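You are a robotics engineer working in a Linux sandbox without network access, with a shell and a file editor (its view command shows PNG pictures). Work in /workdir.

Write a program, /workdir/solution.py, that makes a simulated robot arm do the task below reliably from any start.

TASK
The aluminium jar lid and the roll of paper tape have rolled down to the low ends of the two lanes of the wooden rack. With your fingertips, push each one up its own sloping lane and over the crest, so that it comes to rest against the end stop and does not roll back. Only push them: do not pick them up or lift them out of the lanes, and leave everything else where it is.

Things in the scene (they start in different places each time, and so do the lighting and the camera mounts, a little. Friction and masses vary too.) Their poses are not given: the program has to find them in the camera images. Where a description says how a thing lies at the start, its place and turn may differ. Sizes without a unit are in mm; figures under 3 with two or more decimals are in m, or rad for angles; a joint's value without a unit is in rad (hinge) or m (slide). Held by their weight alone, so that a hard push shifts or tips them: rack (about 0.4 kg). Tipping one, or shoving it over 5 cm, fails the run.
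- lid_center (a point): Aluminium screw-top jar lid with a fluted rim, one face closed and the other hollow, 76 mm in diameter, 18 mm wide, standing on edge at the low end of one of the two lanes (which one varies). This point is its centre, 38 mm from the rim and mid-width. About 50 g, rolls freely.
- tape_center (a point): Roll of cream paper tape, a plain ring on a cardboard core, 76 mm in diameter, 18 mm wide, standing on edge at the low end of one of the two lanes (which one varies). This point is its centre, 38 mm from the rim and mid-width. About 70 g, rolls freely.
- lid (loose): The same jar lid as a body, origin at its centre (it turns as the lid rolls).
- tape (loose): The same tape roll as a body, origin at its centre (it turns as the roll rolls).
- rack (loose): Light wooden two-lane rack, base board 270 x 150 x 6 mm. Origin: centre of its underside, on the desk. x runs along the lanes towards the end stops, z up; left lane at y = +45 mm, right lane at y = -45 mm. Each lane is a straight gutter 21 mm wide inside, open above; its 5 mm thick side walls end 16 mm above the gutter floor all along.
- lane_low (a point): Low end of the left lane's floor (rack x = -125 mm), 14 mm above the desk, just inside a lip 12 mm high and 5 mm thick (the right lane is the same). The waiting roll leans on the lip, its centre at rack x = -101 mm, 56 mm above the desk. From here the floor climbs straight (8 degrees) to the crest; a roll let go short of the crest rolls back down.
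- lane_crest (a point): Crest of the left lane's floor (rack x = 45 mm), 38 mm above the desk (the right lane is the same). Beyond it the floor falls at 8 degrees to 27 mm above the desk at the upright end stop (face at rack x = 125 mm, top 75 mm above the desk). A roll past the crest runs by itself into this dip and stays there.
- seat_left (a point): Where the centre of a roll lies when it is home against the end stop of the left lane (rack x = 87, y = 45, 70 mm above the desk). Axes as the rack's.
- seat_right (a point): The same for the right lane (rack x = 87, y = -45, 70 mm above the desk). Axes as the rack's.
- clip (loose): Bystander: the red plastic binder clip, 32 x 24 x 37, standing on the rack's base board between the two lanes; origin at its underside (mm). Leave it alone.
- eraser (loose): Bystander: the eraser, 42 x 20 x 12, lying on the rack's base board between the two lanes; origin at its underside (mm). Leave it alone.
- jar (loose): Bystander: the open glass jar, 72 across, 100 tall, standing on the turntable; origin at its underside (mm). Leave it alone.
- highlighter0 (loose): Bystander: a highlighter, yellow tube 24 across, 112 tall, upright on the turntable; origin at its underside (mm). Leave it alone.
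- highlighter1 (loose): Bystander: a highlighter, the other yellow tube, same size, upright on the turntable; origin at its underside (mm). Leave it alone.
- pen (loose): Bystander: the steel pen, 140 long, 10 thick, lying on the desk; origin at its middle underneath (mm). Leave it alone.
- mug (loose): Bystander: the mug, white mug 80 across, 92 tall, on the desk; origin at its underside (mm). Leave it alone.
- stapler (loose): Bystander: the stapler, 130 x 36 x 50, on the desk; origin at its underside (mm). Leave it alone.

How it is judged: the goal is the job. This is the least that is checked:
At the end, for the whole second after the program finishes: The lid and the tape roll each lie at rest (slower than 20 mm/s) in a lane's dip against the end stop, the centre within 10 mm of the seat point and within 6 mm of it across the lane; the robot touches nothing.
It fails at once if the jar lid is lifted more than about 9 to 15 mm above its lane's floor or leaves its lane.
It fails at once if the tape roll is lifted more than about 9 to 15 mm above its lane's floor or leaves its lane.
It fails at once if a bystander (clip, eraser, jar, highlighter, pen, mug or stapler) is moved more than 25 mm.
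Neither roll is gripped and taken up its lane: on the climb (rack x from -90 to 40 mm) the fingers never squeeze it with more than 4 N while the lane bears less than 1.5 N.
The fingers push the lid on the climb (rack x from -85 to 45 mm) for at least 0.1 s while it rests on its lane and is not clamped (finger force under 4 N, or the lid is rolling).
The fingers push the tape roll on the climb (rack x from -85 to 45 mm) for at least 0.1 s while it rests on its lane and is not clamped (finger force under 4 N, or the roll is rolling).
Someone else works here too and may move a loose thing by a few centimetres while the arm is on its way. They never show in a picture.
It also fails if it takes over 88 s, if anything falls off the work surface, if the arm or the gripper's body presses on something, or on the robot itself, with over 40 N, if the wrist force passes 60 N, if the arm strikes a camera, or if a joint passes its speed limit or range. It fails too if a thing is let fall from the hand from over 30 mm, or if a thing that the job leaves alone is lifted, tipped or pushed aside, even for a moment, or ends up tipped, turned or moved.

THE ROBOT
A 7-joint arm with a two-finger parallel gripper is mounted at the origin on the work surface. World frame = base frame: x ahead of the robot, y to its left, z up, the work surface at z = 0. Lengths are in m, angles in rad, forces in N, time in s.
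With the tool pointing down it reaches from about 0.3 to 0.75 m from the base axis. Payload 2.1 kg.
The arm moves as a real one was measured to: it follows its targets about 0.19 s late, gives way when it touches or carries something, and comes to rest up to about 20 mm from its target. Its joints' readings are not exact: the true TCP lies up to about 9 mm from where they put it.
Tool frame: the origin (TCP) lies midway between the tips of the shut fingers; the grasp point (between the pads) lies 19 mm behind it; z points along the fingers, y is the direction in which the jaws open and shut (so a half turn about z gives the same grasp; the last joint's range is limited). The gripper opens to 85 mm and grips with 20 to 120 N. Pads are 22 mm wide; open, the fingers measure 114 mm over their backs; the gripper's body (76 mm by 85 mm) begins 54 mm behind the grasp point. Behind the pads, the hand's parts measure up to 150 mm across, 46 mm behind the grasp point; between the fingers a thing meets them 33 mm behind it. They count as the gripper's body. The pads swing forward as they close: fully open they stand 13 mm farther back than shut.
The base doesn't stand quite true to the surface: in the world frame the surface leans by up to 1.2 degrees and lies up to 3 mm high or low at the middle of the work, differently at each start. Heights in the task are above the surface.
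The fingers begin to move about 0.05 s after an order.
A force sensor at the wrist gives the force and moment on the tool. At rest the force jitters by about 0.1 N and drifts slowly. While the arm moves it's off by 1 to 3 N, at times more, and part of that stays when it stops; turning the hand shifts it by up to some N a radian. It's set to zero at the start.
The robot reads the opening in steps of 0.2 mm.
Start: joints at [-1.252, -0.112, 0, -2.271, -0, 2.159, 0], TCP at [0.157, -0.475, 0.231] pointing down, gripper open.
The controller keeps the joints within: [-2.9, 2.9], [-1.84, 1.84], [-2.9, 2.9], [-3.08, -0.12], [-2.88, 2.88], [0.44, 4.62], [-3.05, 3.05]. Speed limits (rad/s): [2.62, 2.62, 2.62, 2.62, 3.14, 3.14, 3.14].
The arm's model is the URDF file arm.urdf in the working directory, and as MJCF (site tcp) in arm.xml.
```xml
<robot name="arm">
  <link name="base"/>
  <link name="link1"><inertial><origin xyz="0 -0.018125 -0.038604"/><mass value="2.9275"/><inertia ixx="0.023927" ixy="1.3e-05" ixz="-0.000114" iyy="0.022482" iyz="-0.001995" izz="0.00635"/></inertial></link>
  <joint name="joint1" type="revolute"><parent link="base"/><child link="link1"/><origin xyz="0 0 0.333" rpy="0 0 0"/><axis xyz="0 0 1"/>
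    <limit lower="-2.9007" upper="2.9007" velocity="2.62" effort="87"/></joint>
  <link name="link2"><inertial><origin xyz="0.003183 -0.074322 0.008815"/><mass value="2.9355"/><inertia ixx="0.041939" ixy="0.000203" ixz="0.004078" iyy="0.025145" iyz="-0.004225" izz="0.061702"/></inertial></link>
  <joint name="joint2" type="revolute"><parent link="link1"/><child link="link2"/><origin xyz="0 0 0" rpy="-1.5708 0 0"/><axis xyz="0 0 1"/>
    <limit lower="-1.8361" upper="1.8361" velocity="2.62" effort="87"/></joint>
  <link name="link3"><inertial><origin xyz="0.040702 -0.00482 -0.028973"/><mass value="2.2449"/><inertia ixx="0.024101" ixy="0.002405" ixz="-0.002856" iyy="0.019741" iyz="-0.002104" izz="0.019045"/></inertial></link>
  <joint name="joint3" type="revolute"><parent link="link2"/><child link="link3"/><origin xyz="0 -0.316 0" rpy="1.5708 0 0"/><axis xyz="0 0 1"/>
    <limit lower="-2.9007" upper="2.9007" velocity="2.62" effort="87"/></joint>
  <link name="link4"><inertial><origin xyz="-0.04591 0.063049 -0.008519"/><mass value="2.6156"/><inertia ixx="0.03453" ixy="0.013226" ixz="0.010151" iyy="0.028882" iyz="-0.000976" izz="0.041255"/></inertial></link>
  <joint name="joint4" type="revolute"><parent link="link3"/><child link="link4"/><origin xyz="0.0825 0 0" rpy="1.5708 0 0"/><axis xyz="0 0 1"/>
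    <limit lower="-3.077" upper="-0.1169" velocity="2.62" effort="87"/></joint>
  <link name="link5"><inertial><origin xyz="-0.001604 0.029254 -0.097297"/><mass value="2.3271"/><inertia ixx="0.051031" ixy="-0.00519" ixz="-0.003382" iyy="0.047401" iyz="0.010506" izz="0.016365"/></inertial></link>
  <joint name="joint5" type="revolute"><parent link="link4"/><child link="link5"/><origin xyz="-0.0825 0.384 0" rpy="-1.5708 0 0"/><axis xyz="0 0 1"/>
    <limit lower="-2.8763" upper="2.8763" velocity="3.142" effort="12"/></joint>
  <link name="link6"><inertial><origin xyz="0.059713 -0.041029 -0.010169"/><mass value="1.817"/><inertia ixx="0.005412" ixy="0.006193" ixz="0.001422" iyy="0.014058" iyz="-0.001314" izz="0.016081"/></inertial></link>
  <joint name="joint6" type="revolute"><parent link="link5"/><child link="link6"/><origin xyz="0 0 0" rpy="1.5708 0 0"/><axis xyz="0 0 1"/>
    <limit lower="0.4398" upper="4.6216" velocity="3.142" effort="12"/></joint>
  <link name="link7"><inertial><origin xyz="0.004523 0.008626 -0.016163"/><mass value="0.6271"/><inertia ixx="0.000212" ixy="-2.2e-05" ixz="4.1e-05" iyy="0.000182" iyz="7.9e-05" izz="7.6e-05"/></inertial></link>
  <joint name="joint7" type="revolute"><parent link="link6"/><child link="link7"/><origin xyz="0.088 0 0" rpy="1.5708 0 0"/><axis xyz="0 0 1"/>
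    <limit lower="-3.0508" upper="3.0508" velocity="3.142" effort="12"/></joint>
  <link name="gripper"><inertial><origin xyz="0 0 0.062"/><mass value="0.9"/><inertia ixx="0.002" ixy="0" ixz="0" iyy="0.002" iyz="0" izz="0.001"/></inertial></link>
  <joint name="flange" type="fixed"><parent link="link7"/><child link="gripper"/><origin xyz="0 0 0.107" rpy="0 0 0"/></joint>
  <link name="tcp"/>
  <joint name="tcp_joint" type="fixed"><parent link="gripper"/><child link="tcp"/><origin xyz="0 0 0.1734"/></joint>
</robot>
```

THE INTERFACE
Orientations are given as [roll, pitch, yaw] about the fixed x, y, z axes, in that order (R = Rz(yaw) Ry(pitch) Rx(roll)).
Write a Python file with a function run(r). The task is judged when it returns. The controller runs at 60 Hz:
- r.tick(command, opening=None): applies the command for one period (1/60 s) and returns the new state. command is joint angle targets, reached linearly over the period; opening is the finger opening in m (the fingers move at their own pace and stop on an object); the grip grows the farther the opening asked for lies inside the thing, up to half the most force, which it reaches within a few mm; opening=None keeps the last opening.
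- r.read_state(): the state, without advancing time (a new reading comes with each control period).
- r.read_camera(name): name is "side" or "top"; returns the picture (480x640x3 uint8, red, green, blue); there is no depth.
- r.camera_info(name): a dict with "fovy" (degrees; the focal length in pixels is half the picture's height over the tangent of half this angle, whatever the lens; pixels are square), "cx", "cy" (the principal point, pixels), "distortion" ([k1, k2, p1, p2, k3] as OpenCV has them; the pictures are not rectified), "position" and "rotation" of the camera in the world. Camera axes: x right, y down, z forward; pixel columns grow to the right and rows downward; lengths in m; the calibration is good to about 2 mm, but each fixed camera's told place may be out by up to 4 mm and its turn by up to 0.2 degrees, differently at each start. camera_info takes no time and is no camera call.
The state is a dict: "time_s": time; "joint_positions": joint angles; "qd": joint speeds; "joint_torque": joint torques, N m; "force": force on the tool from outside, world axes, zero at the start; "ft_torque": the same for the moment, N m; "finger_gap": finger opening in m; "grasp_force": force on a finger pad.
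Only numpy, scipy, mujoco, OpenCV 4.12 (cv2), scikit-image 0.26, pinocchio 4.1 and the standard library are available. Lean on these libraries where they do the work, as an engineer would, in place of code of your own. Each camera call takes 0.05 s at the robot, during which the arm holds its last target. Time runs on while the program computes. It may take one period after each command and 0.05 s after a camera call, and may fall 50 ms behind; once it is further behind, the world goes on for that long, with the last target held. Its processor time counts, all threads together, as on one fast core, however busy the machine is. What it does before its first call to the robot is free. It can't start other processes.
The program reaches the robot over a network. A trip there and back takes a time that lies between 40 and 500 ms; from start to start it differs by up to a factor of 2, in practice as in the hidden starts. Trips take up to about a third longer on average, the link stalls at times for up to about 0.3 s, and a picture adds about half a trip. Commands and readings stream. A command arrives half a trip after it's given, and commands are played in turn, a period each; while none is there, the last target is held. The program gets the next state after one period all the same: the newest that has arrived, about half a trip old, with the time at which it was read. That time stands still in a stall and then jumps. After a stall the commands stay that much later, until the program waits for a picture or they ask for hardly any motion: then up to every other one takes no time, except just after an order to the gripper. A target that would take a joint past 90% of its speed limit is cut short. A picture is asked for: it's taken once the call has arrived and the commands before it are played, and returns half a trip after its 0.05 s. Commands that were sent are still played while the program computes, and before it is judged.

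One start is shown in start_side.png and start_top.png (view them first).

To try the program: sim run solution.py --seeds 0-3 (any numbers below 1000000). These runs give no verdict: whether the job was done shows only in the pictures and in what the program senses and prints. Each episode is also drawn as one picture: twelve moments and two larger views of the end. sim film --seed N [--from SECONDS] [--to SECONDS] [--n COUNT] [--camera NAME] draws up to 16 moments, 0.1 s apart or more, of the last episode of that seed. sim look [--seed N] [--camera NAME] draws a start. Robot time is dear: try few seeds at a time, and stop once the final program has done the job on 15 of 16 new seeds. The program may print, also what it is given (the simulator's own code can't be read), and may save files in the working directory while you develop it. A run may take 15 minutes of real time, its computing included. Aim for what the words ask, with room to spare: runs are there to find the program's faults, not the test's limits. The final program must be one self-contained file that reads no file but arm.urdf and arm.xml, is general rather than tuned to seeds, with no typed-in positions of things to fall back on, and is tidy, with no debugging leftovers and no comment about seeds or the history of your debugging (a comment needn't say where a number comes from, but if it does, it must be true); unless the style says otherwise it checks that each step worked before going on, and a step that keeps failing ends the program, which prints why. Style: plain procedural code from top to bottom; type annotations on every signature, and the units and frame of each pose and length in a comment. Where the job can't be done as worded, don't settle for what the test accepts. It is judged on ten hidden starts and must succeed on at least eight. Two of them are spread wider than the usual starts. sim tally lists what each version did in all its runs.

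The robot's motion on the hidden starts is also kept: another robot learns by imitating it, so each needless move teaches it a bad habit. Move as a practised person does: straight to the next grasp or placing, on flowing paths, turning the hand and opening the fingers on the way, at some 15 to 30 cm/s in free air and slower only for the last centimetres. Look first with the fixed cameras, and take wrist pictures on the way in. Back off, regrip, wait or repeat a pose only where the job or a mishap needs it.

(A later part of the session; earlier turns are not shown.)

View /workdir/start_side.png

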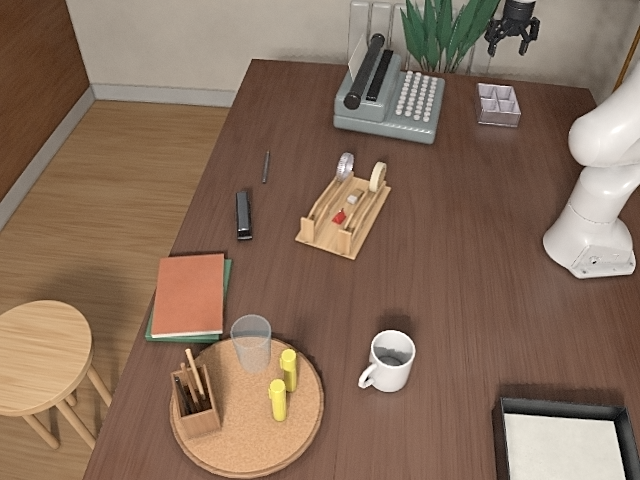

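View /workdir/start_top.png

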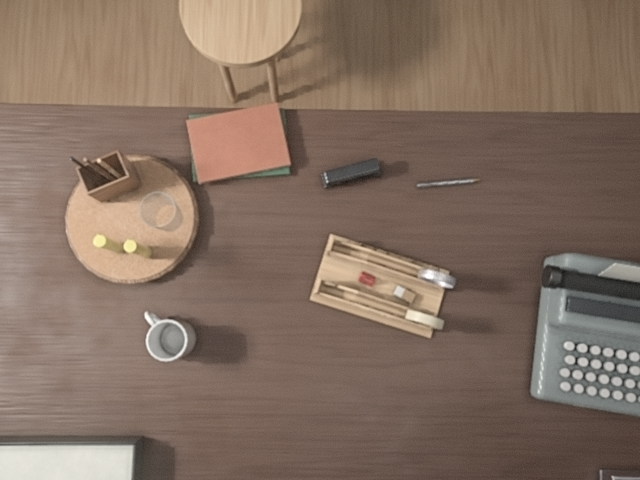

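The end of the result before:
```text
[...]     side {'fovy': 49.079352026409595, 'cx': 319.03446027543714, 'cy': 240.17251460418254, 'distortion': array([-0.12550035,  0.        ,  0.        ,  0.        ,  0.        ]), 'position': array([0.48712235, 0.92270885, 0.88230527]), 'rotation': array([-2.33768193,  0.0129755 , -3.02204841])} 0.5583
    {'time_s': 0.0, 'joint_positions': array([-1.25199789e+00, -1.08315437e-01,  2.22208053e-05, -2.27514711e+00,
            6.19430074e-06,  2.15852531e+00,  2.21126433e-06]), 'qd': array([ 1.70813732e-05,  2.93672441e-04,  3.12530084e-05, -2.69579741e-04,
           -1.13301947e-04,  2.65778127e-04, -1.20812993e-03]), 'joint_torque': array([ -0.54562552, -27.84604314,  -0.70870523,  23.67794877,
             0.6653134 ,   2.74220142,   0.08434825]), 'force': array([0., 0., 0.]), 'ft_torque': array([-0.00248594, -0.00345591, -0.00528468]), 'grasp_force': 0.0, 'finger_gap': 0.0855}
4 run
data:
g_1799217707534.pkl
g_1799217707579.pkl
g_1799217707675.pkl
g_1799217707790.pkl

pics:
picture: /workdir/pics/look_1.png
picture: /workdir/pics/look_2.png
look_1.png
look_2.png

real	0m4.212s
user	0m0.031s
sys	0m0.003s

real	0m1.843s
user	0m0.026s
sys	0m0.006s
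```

```bash
cd /workdir; for s in 7 8 9 10 11 12 13 14 15 16 17 18; do sim look --seed $s --camera top; done >/dev/null; python -c "
import cv2,numpy as np,glob,pickle
print(cv2.imread('pics/look_2.png').shape, cv2.imread('pics/look_1.png').shape)
ims=[cv2.imread('pics/look_%d.png'%i) for i in range(3,15)]
cv2.imwrite('m.png',np.vstack([np.hstack(ims[i*3:i*3+3]) for i in range(4)]))
rows=[]
for f in sorted(glob.glob('data/g*')):
    d=pickle.load(open(f,'rb')); rows.append(np.hstack([d['top'],d['side']])[:,:,::-1])
cv2.imwrite('m2.png',np.vstack(rows))
"
```

View /workdir/m.png

View /workdir/m2.png

```text
(480, 640, 3) (480, 640, 3)
```

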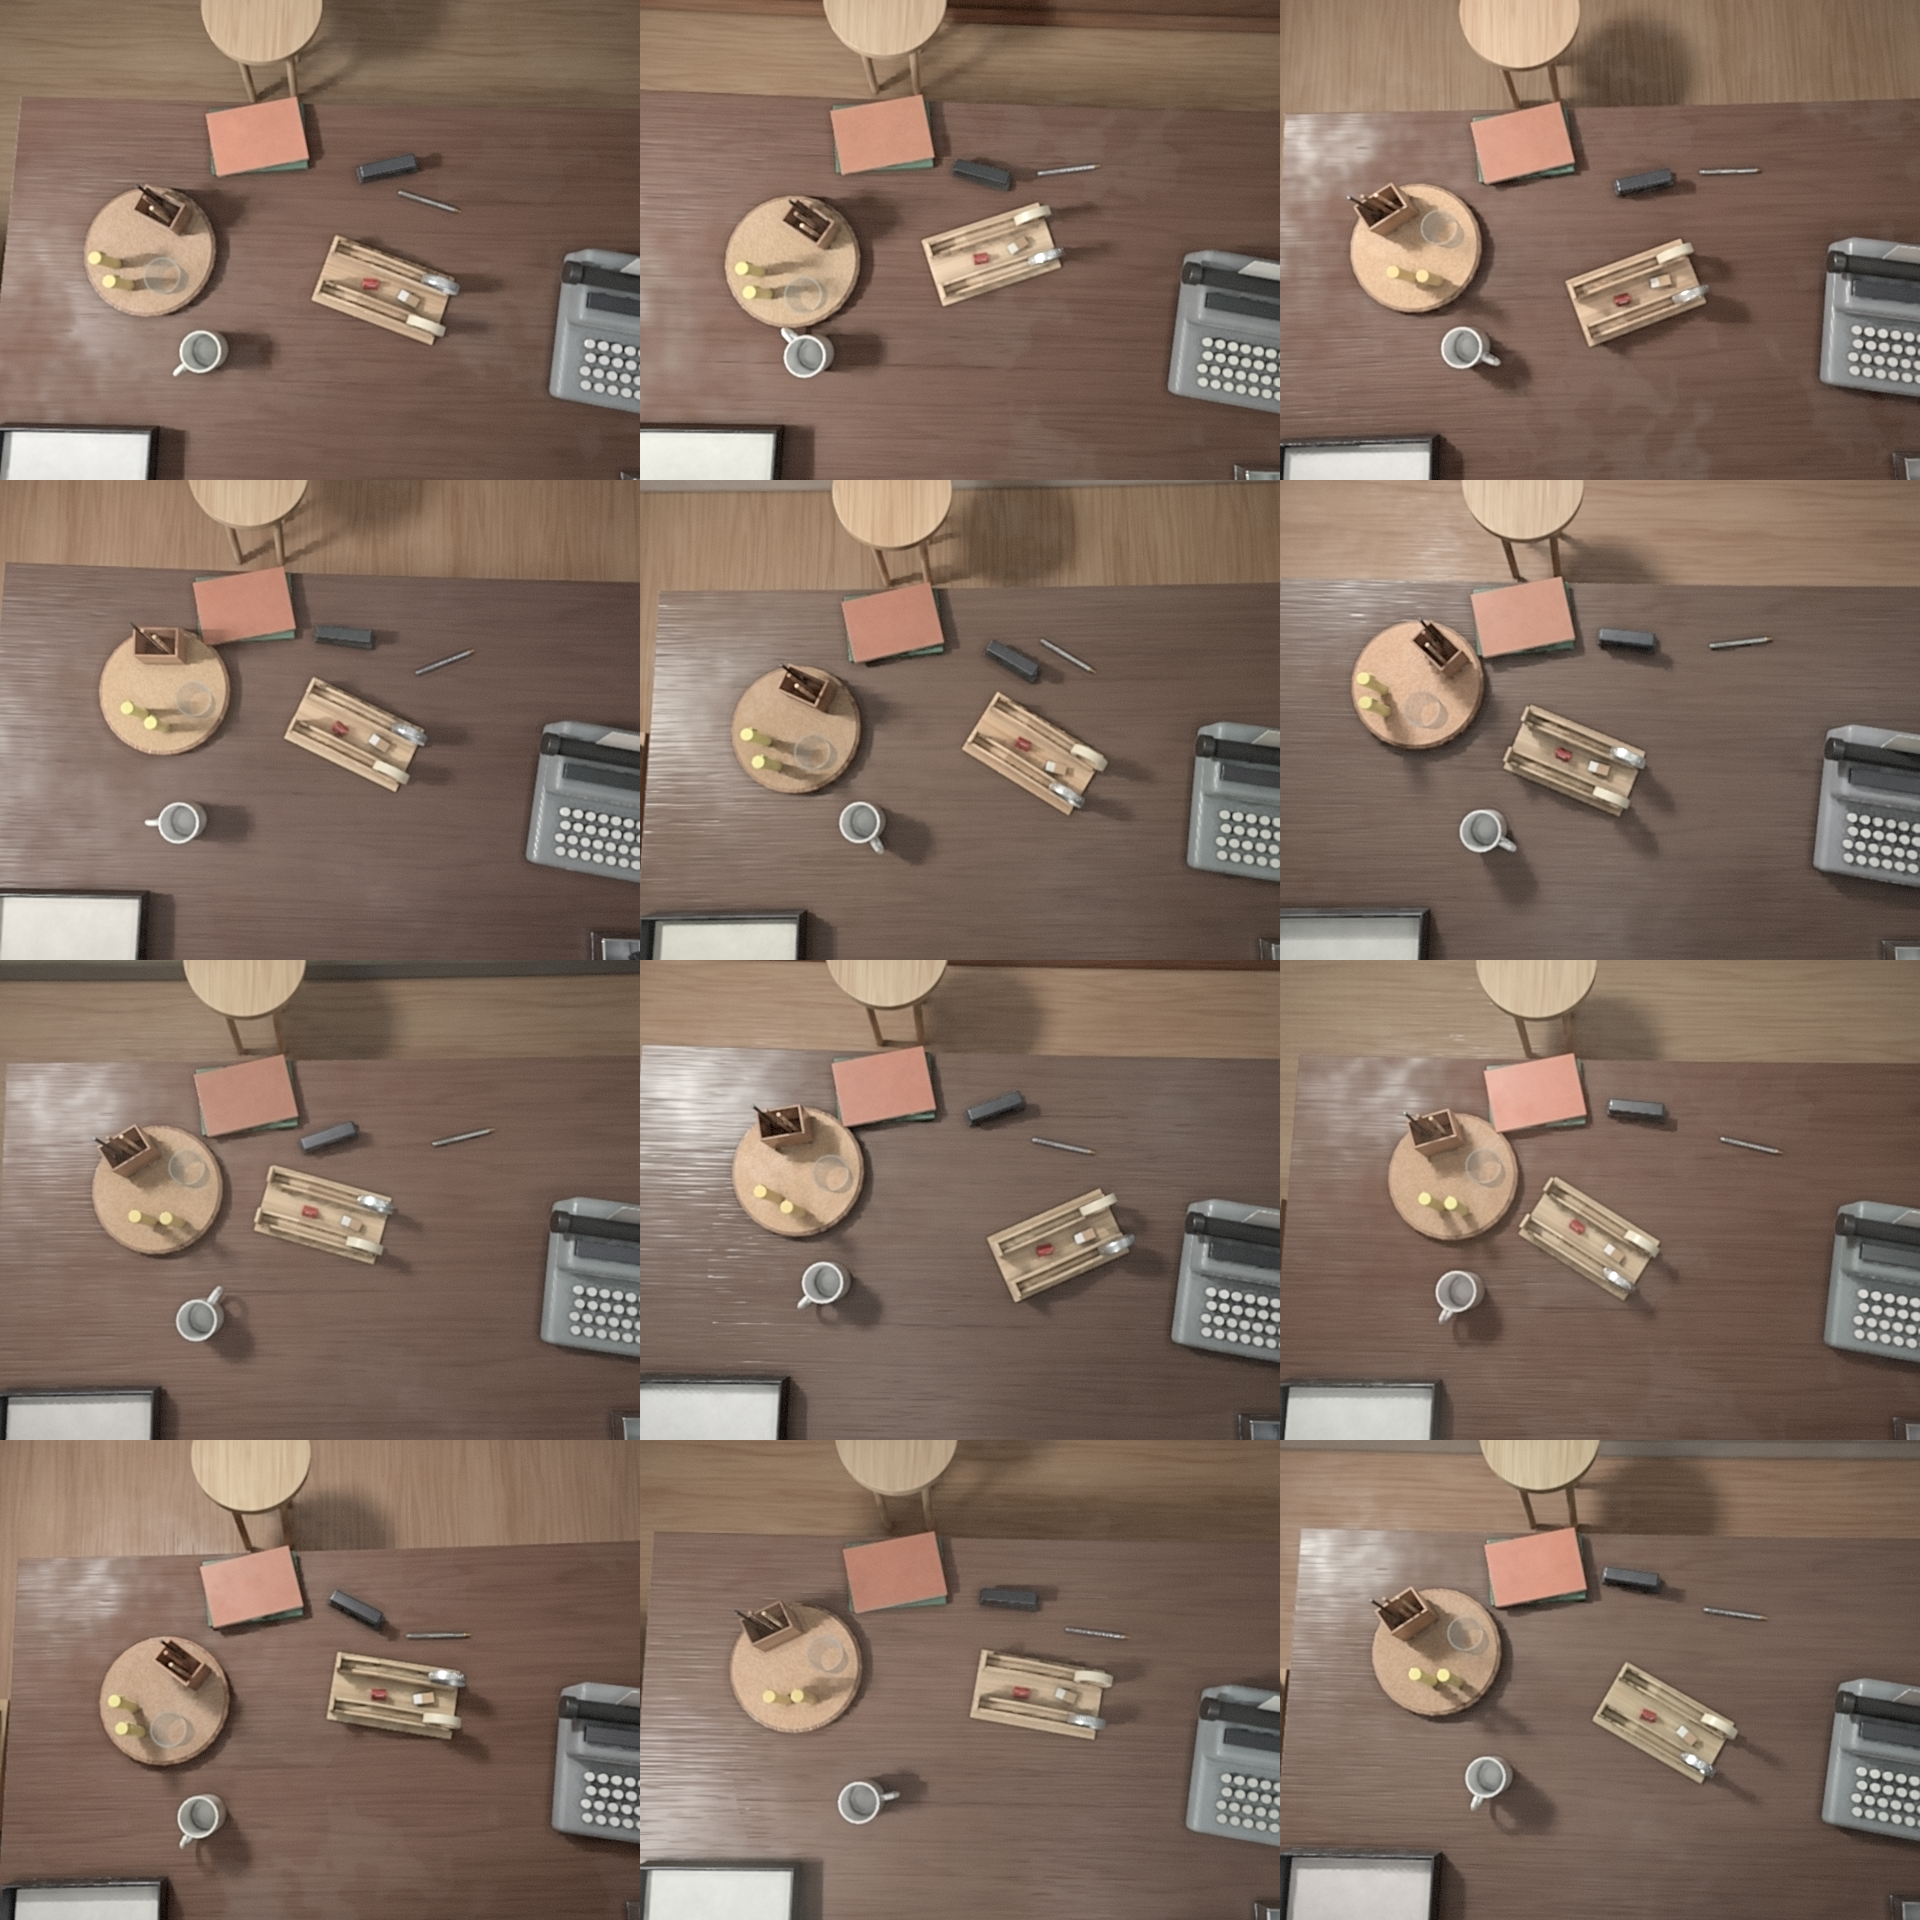

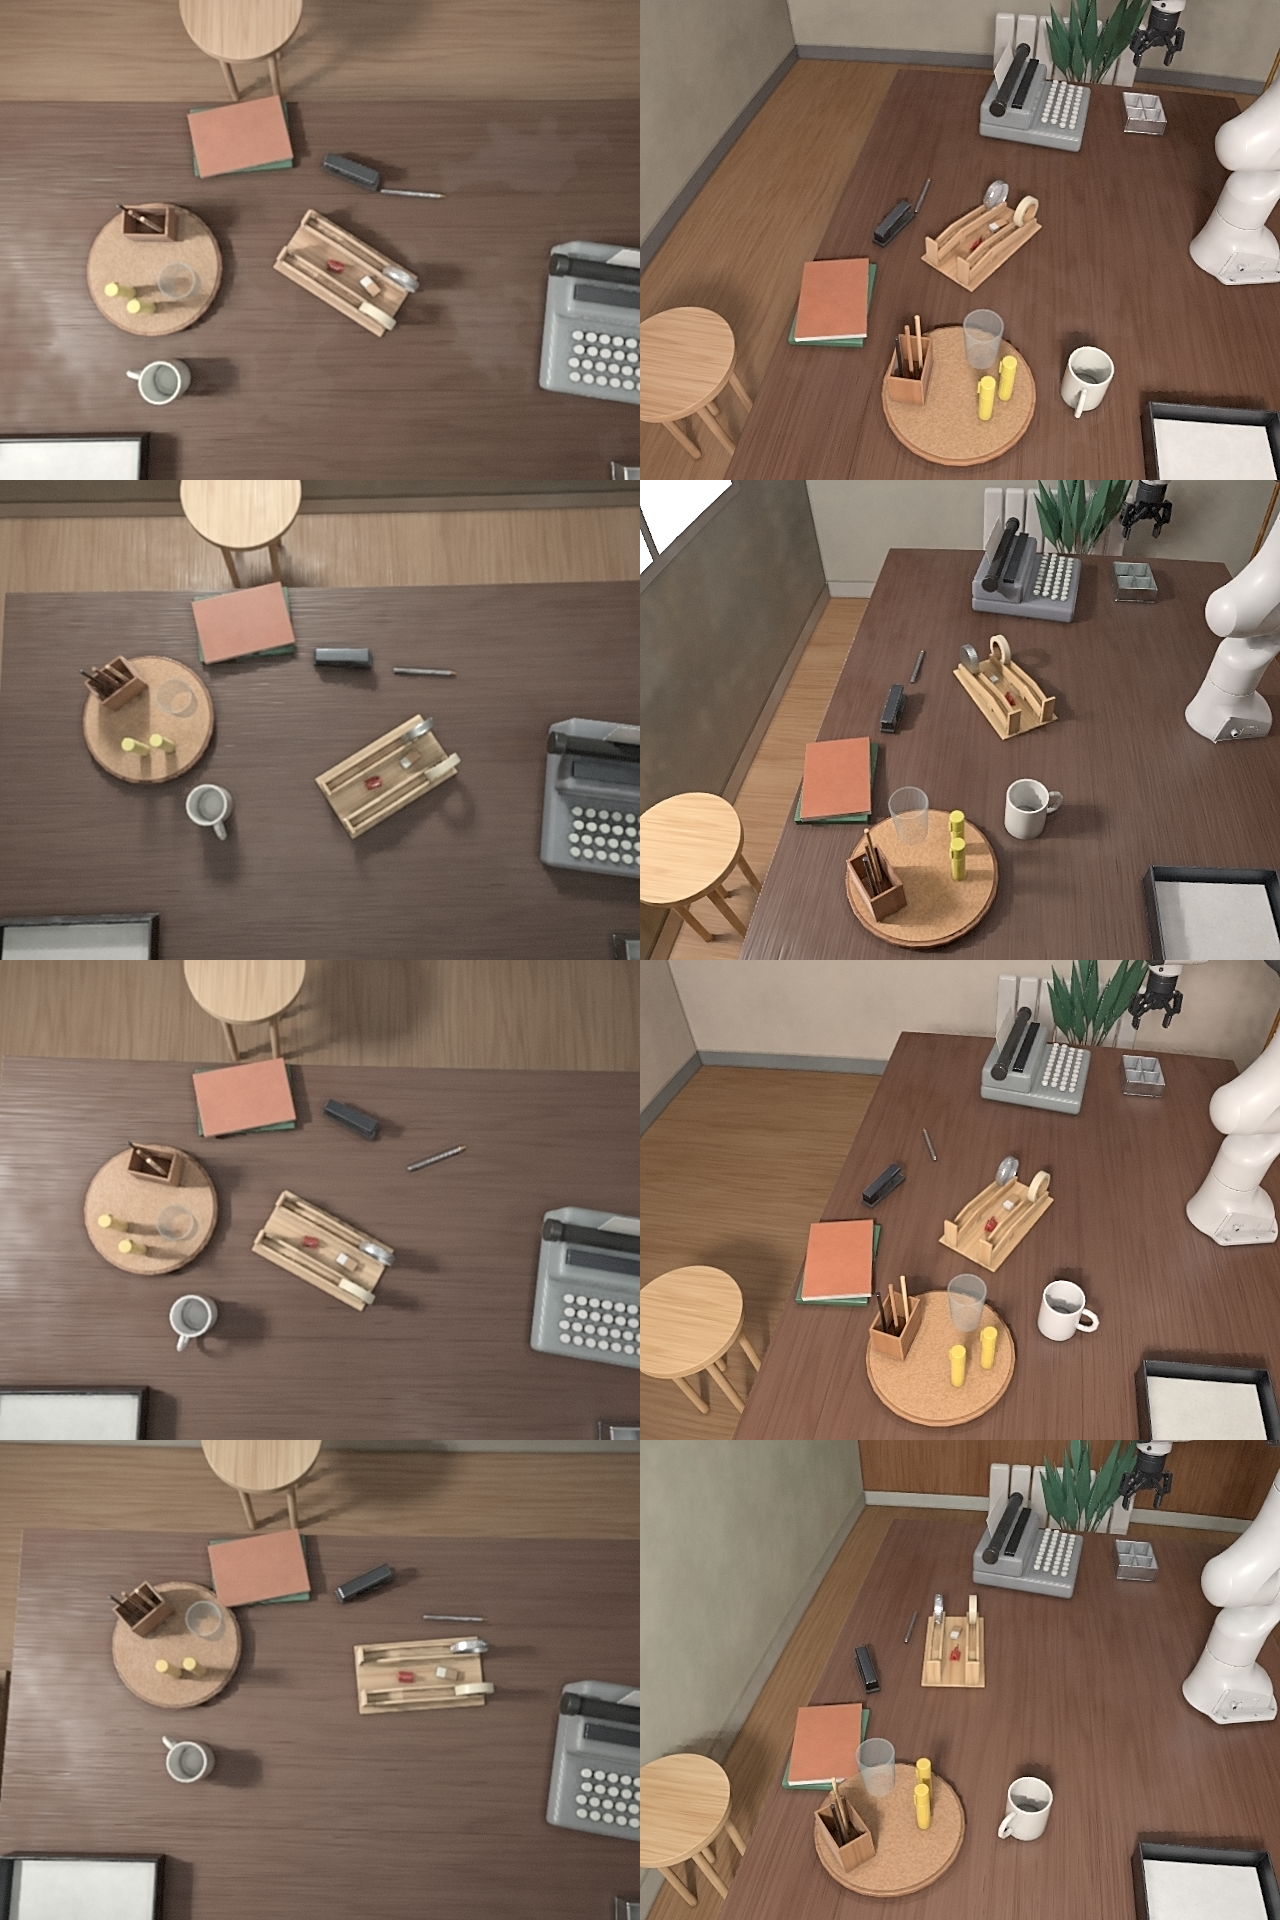

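```bash
cd /workdir; python -c "
import cv2,numpy as np,glob,pickle
rows=[]
C=[((348,272),(345,238)),((388,295),(365,208)),((325,290),(358,255)),((425,235),(313,200))]
for f,c in zip(sorted(glob.glob('data/g*')),C):
    d=pickle.load(open(f,'rb')); print(d['top_info']['position'])
    rows.append(np.hstack([cv2.resize(d[n][y-70:y+70,x-90:x+90,::-1],None,fx=4.5,fy=4.5,interpolation=cv2.INTER_CUBIC) for n,(x,y) in zip(('top','side'),c)]))
cv2.imwrite('m2.png',np.vstack(rows[:3]))
"
```

View /workdir/m2.png

```text
[0.46336336 0.09606765 1.20439726]
[0.46822163 0.12063719 1.2267803 ]
[0.45327361 0.12017817 1.22659199]
[0.44651206 0.11322251 1.22362809]
```

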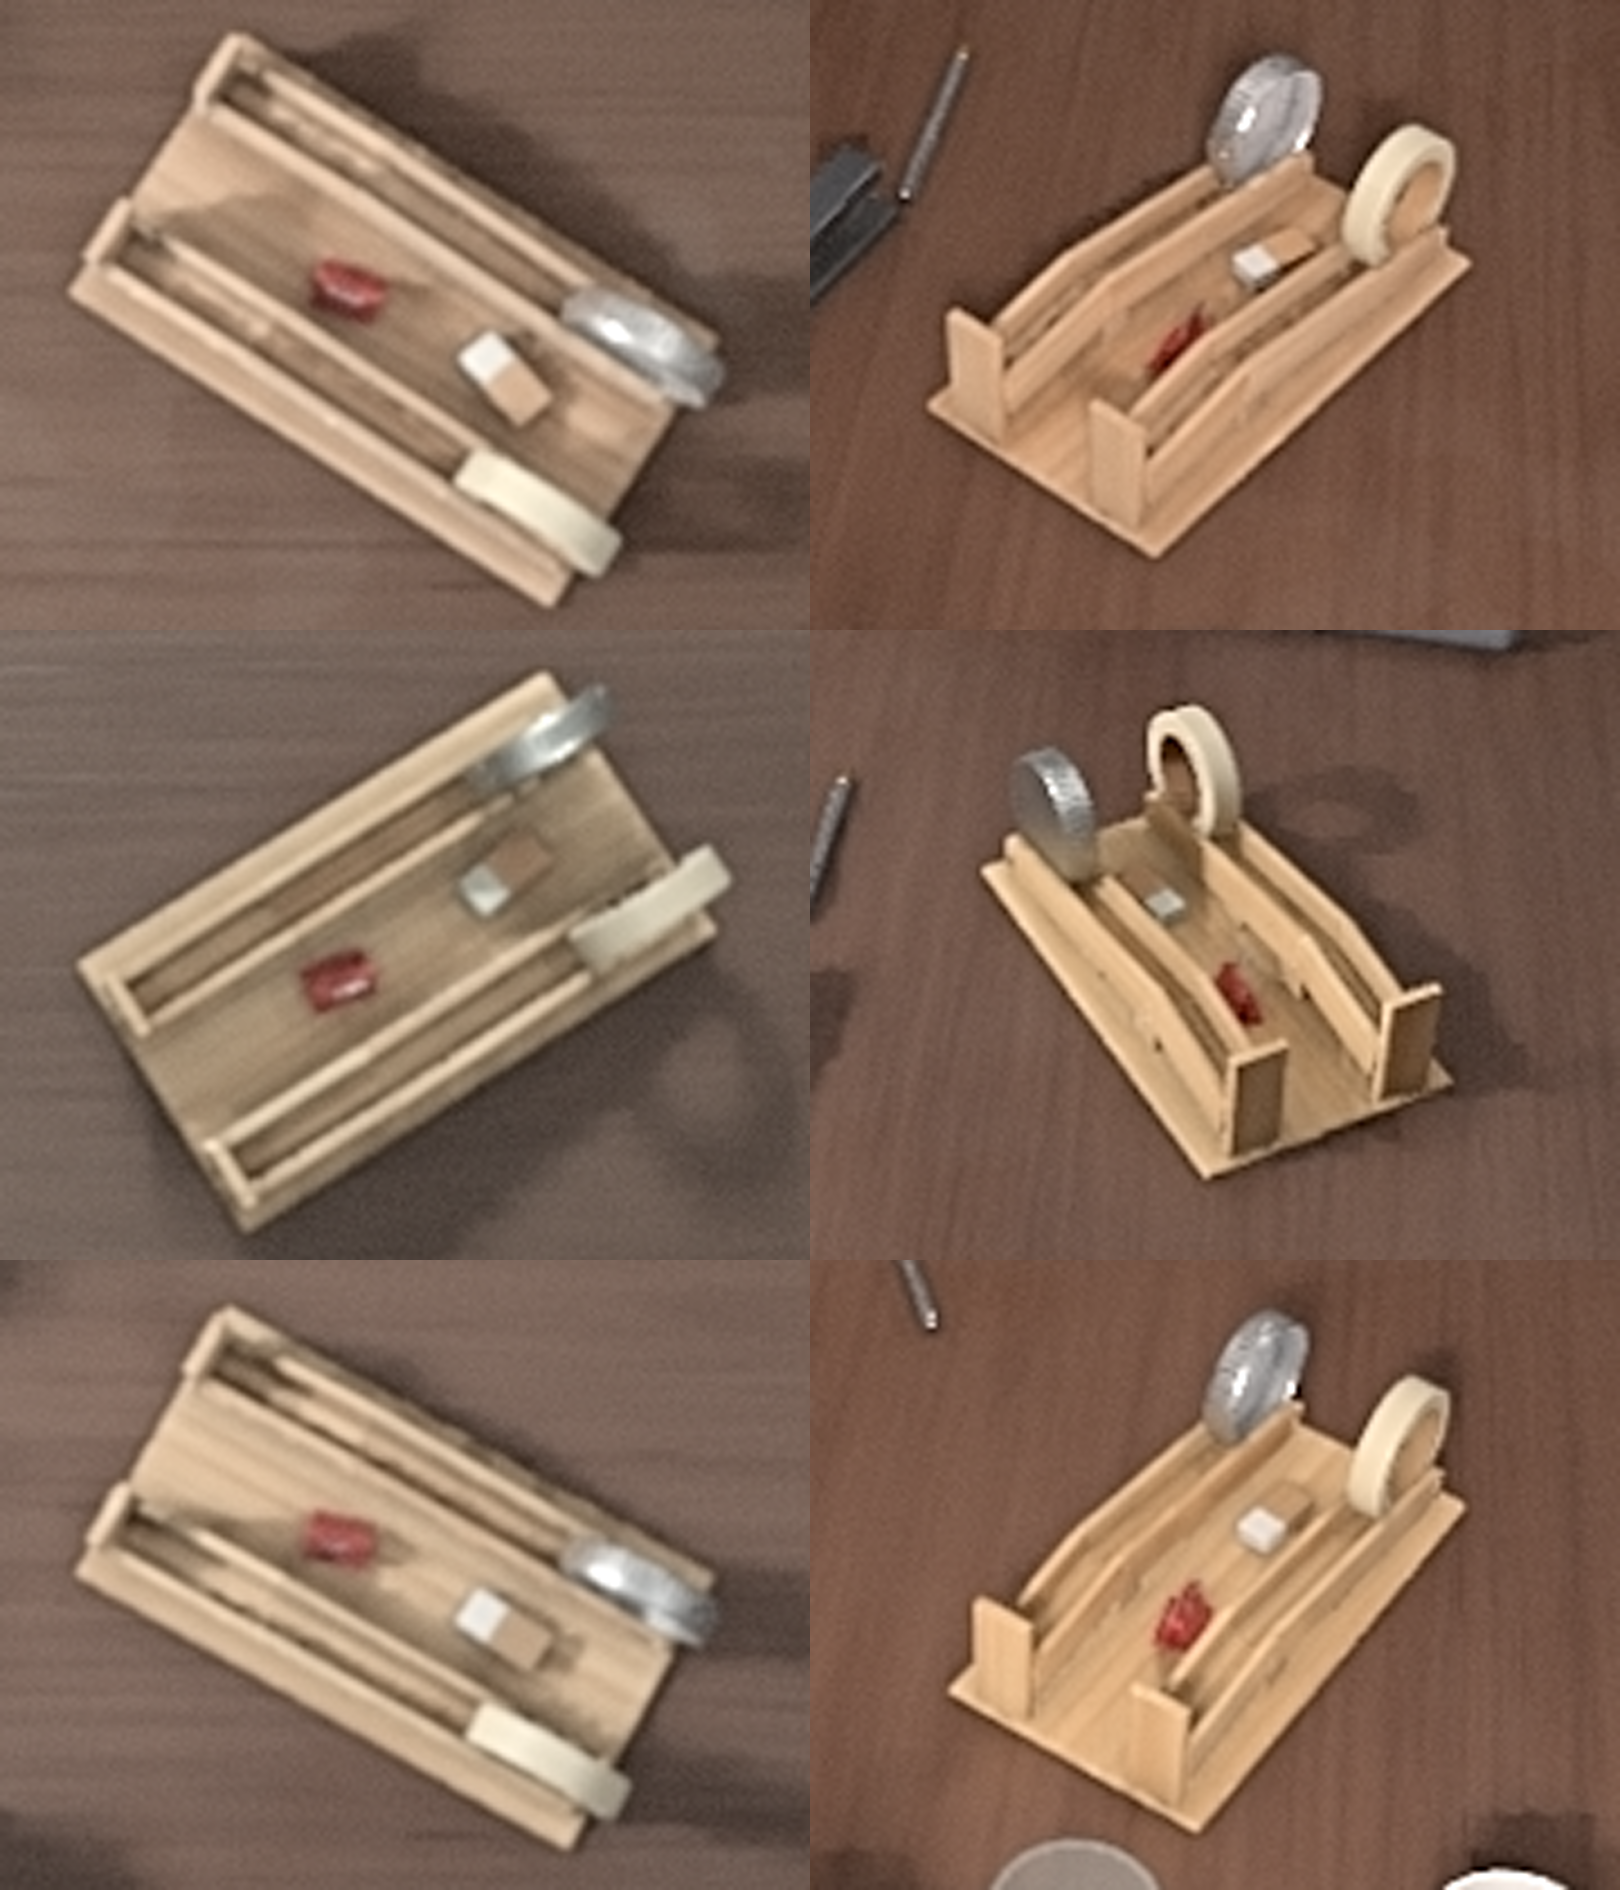

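```bash
cd /workdir; python -c "
import cv2,numpy as np,glob,pickle
rows=[]
for f in sorted(glob.glob('data/g*')):
    d=pickle.load(open(f,'rb'))
    r=[]
    for n in ('top','side'):
        im=d[n].astype(np.float32)+8; R,G,B=im[...,0],im[...,1],im[...,2]
        w=(2*G-1.5*B-0.5*R)
        r+= [np.clip(w*3,0,255)[100:380,200:520],np.clip(128+600*np.log(G*G/R/B),0,255)[100:380,200:520],G[100:380,200:520]]
    rows.append(np.hstack(r))
cv2.imwrite('m2.png',np.vstack(rows).clip(0,255).astype(np.uint8))
"
```

View /workdir/m2.png

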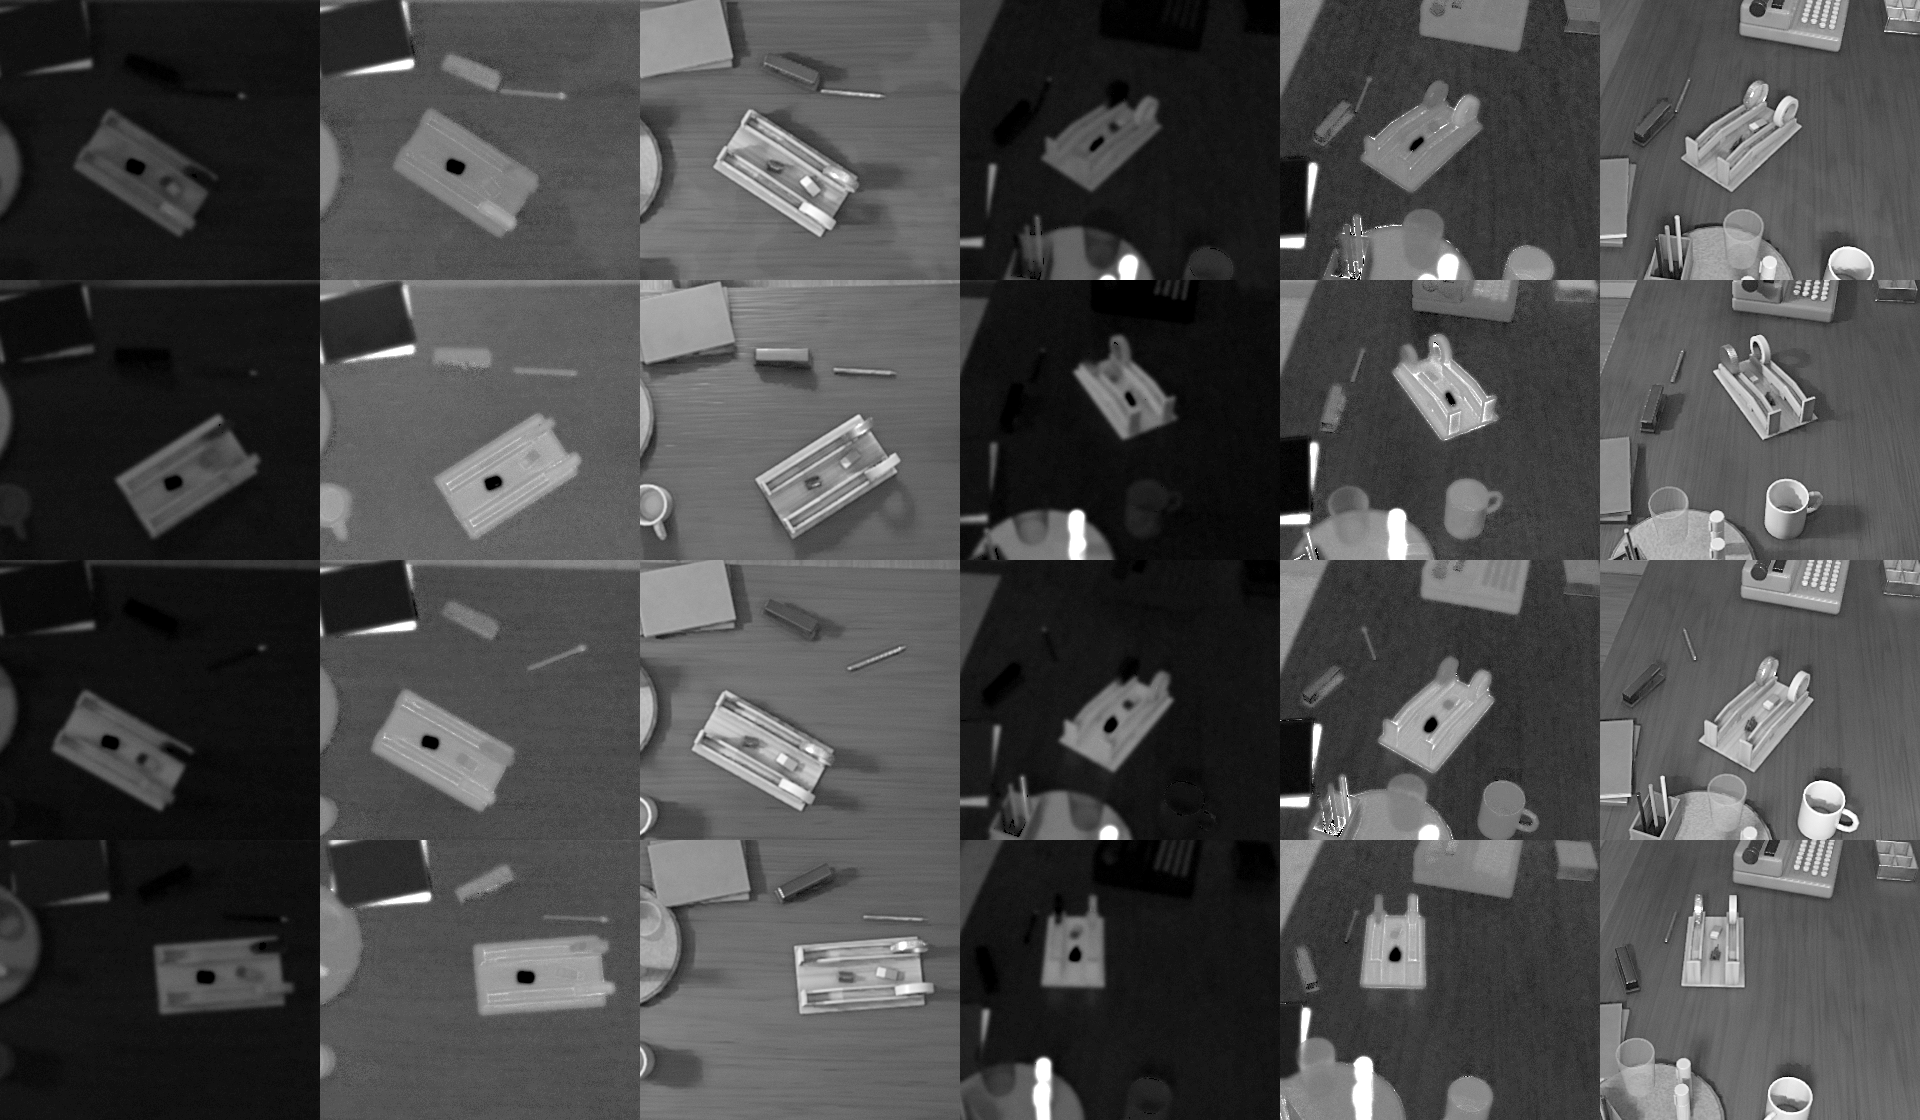

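```bash
cd /workdir; cat > vis.py <<'E'
import cv2, numpy as np
from scipy.ndimage import map_coordinates
from scipy.optimize import least_squares
from scipy.spatial.transform import Rotation
from itertools import product
LANES=(0.045,-0.045); RADIUS=0.038; WAIT=(-0.101,0.056); SEAT=(0.087,0.070)
def camera_model(info):
    f=240/np.tan(np.radians(info['fovy'])/2)
    return dict(K=np.array([[f,0,info['cx']],[0,f,info['cy']],[0,0,1.]]),dist=np.array(info['distortion'],float),R=Rotation.from_euler('xyz',info['rotation']).as_matrix(),p=np.array(info['position'],float))
def project(cam,pts):
    local=(pts-cam['p'])@cam['R']
    return cv2.projectPoints(local,np.zeros(3),np.zeros(3),cam['K'],cam['dist'])[0][:,0]
def rz(a): return Rotation.from_euler('z',a).as_matrix()
def to_world(pose,pts): return pts@rz(pose[3]).T+pose[:3]
def box(x,y,z): return np.array(list(product(x,y,z)),float)
def roll_shape(c,y):
    a=np.linspace(0,2*np.pi,20,endpoint=False)
    return np.array([[c[0]+RADIUS*np.cos(t),y+s,c[1]+RADIUS*np.sin(t)] for t in a for s in(-.009,.009)])
def rack_parts(rolls):
    parts=[box((-.135,.135),(-.075,.075),(0,.006))]
    for y,c in zip(LANES,rolls):
        w=(y-.0155,y+.0155)
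        parts+=[box((.125,.130),w,(.006,.075)),
          np.vstack([box((-.127,),w,(.006,.030)),box((.045,),w,(.006,.054)),box((.125,),w,(.006,.043))]),roll_shape(c,y)]
    return parts
def outline(cam,parts,place,spacing=2.5):
    pix=[project(cam,place(p)).astype(np.float32) for p in parts]
    hulls=[cv2.convexHull(p,returnPoints=False)[:,0] for p in pix]
    P,N,U,O=[],[],[],[]
    for k,(part,uv,h) in enumerate(zip(parts,pix,hulls)):
        for i,j in zip(h,np.roll(h,-1)):
            d=uv[j]-uv[i]; L=np.hypot(*d); n=int(L/spacing+.5)
            if n==0: continue
            t=((np.arange(n)+.5)/n)[:,None]
            P.append(part[i]+t*(part[j]-part[i])); U.append(uv[i]+t*d); N.append(np.tile([d[1]/L,-d[0]/L],(n,1))); O+= [k]*n
    P,N,U=map(np.vstack,(P,N,U))
    mask=np.zeros((480,640),np.uint8)
    for uv,h in zip(pix,hulls): cv2.fillConvexPoly(mask,np.round(uv[h]*16).astype(np.int32),1,shift=4)
    keep=sample(mask,U+2*N,0)==0
    return P[keep],N[keep],np.array(O)[keep]
def sample(img,uv,order=1): return map_coordinates(img,[uv[...,1],uv[...,0]],order=order,mode='nearest')
def features(img):
    l=np.log(img.astype(np.float32)+8)
    return l[...,1], cv2.GaussianBlur(2*l[...,1]-l[...,0]-l[...,2],(0,0),.8)
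def coarse(cam,hue):
    c=.005
    xs=np.arange(.15,.9,c); ys=np.arange(-.45,.45,c)
    X,Y=np.meshgrid(xs,ys)
    m=sample(hue,project(cam,np.c_[X.ravel(),Y.ravel(),np.full(X.size,.006)])).reshape(X.shape)
    m=np.clip((m-np.median(m))/.12,0,1).astype(np.float32)
    g=np.arange(-36,37)*c; u,v=np.meshgrid(g,g); best=[]
    for a in np.radians(np.arange(0,180,5)):
        d=np.maximum(abs(u*np.cos(a)+v*np.sin(a))-.135,abs(-u*np.sin(a)+v*np.cos(a))-.075)
        i=(d<0)&(d>-.03); o=(d>0)&(d<.02)
        s=cv2.matchTemplate(m,(i/i.sum()-o/o.sum()).astype(np.float32),cv2.TM_CCORR)
        _,val,_,(ix,iy)=cv2.minMaxLoc(s); best.append((val,xs[ix+36],ys[iy+36],a))
    val,x,y,a=max(best)
    return np.array([x,y,0,a]),val
def edges(cam,feat,pose,parts,reach):
    P,N,O=outline(cam,parts,lambda p:to_world(pose,p))
    U=project(cam,to_world(pose,P))
    s=np.arange(-reach,reach+.01,.25)
    line=U[:,None]+s[None,:,None]*N[:,None]; n=N[:,None]
    lum,hue=feat
    drop=sample(lum,line-.75*n)-sample(lum,line+.75*n)
    hd=np.clip((sample(hue,line-2.5*n)-sample(hue,line+2.5*n))/.1,0,1)
    sc=np.maximum(drop,0)*hd
    k=sc.argmax(1); ok=(sc.max(1)>.08)&(k>0)&(k<len(s)-1)
    return P[ok],N[ok],(U+s[k][:,None]*N)[ok],len(P)
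def fit(cam,feat,pose,parts,reaches=(7,4,2.5)):
    pose=pose.copy()
    for reach in reaches:
        P,N,U,n=edges(cam,feat,pose,parts,reach)
        f=lambda v:((project(cam,to_world(np.r_[v[:2],pose[2],v[2]],P))-U)*N).sum(1)
        res=least_squares(f,pose[[0,1,3]],loss='cauchy',f_scale=reach/4,x_scale=[.002,.002,.02],max_nfev=8)
        pose[[0,1,3]]=res.x
    return pose,(abs(res.fun)<1).sum()/n,(P,N,U,res.fun)
if __name__=='__main__':
    import glob,pickle,time
    rows=[]
    for f in sorted(glob.glob('data/g*')):
        d=pickle.load(open(f,'rb')); t=time.process_time()
        cams={n:camera_model(d[n+'_info']) for n in('top','side')}; F={n:features(d[n]) for n in cams}
        p0,val=coarse(cams['top'],F['top'][1]); print(p0,val,time.process_time()-t)
        parts=rack_parts([WAIT,WAIT]); r=[]
        for n in cams:
            for fl in (np.pi,0):
                t=time.process_time();p,q,(P,N,U,e)=fit(cams[n],F[n],p0+[0,0,0,fl],parts); print(n,fl,(p*[1e3,1e3,1e3,57.3]).round(1),round(q,2),np.median(e).round(2),time.process_time()-t)
            c=project(cams[n],p[None,:3])[0].astype(int)-[90,80]
            im=cv2.resize(d[n][c[1]:c[1]+140,c[0]:c[0]+180,::-1],None,fx=5,fy=5,interpolation=cv2.INTER_CUBIC)
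            for uv in project(cams[n],to_world(p,outline(cams[n],parts,lambda x:to_world(p,x))[0])): cv2.circle(im,tuple(((uv-c+.5)*5).astype(int).tolist()),2,(0,255,0),-1)
            r.append(im)
        rows.append(np.hstack(r))
    cv2.imwrite('m2.png',np.vstack(rows[:2]))
E
OMP_NUM_THREADS=1 python vis.py
```

View /workdir/m2.png

```text
[0.57       0.035      0.         0.95993109] 0.5310266613960266 0.035190526
top 3.141592653589793 [569.3  35.4   0.  236.6] 0.7 -0.55 0.017829453999999967
top 0 [570.3  37.    0.   56.5] 0.78 -0.61 0.015844102000000027
side 3.141592653589793 [564.5  34.4   0.  236.8] 0.62 -0.02 0.014971551000000027
side 0 [564.7  34.5   0.   56.3] 0.94 -0.04 0.013926830999999973
[ 0.515     -0.04       0.         2.0943951] 0.7232236862182617 0.023264267999999977
top 3.141592653589793 [514.3 -38.9   0.  300.9] 0.84 -0.48 0.013545279999999993
top 0 [514.5 -38.9   0.  121. ] 0.95 -0.49 0.01280503999999999
side 3.141592653589793 [517.5 -49.3   0.  300.9] 0.58 -0.09 0.014306810999999975
side 0 [517.3 -48.9   0.  121.2] 0.92 -0.01 0.013441590999999975
[0.535      0.085      0.         1.04719755] 0.7526863813400269 0.019421455000000032
top 3.141592653589793 [533.1  82.5   0.  241.8] 0.79 -0.37 0.01488029099999999
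top 0 [533.4  83.1   0.   61.8] 0.87 -0.46 0.015114791999999988
side 3.141592653589793 [535.2  86.    0.  241.9] 0.6 0.01 0.015220261999999929
side 0 [535.   86.5   0.   61.6] 0.9 0.14 0.013654390999999988
[ 0.635      -0.1         0.          1.65806279] 0.7398958206176758 0.020579145999999993
top 3.141592653589793 [635.  -96.9   0.  275.6] 0.87 -0.38 0.015676952000000077
top 0 [634.8 -97.3   0.   95.3] 0.95 -0.45 0.01315997999999996
side 3.141592653589793 [634.2 -96.5   0.  275.6] 0.73 -0.07 0.014249701000000004
side 0 [633.7 -96.3   0.   95.2] 0.97 -0.03 0.013588500999999975
```

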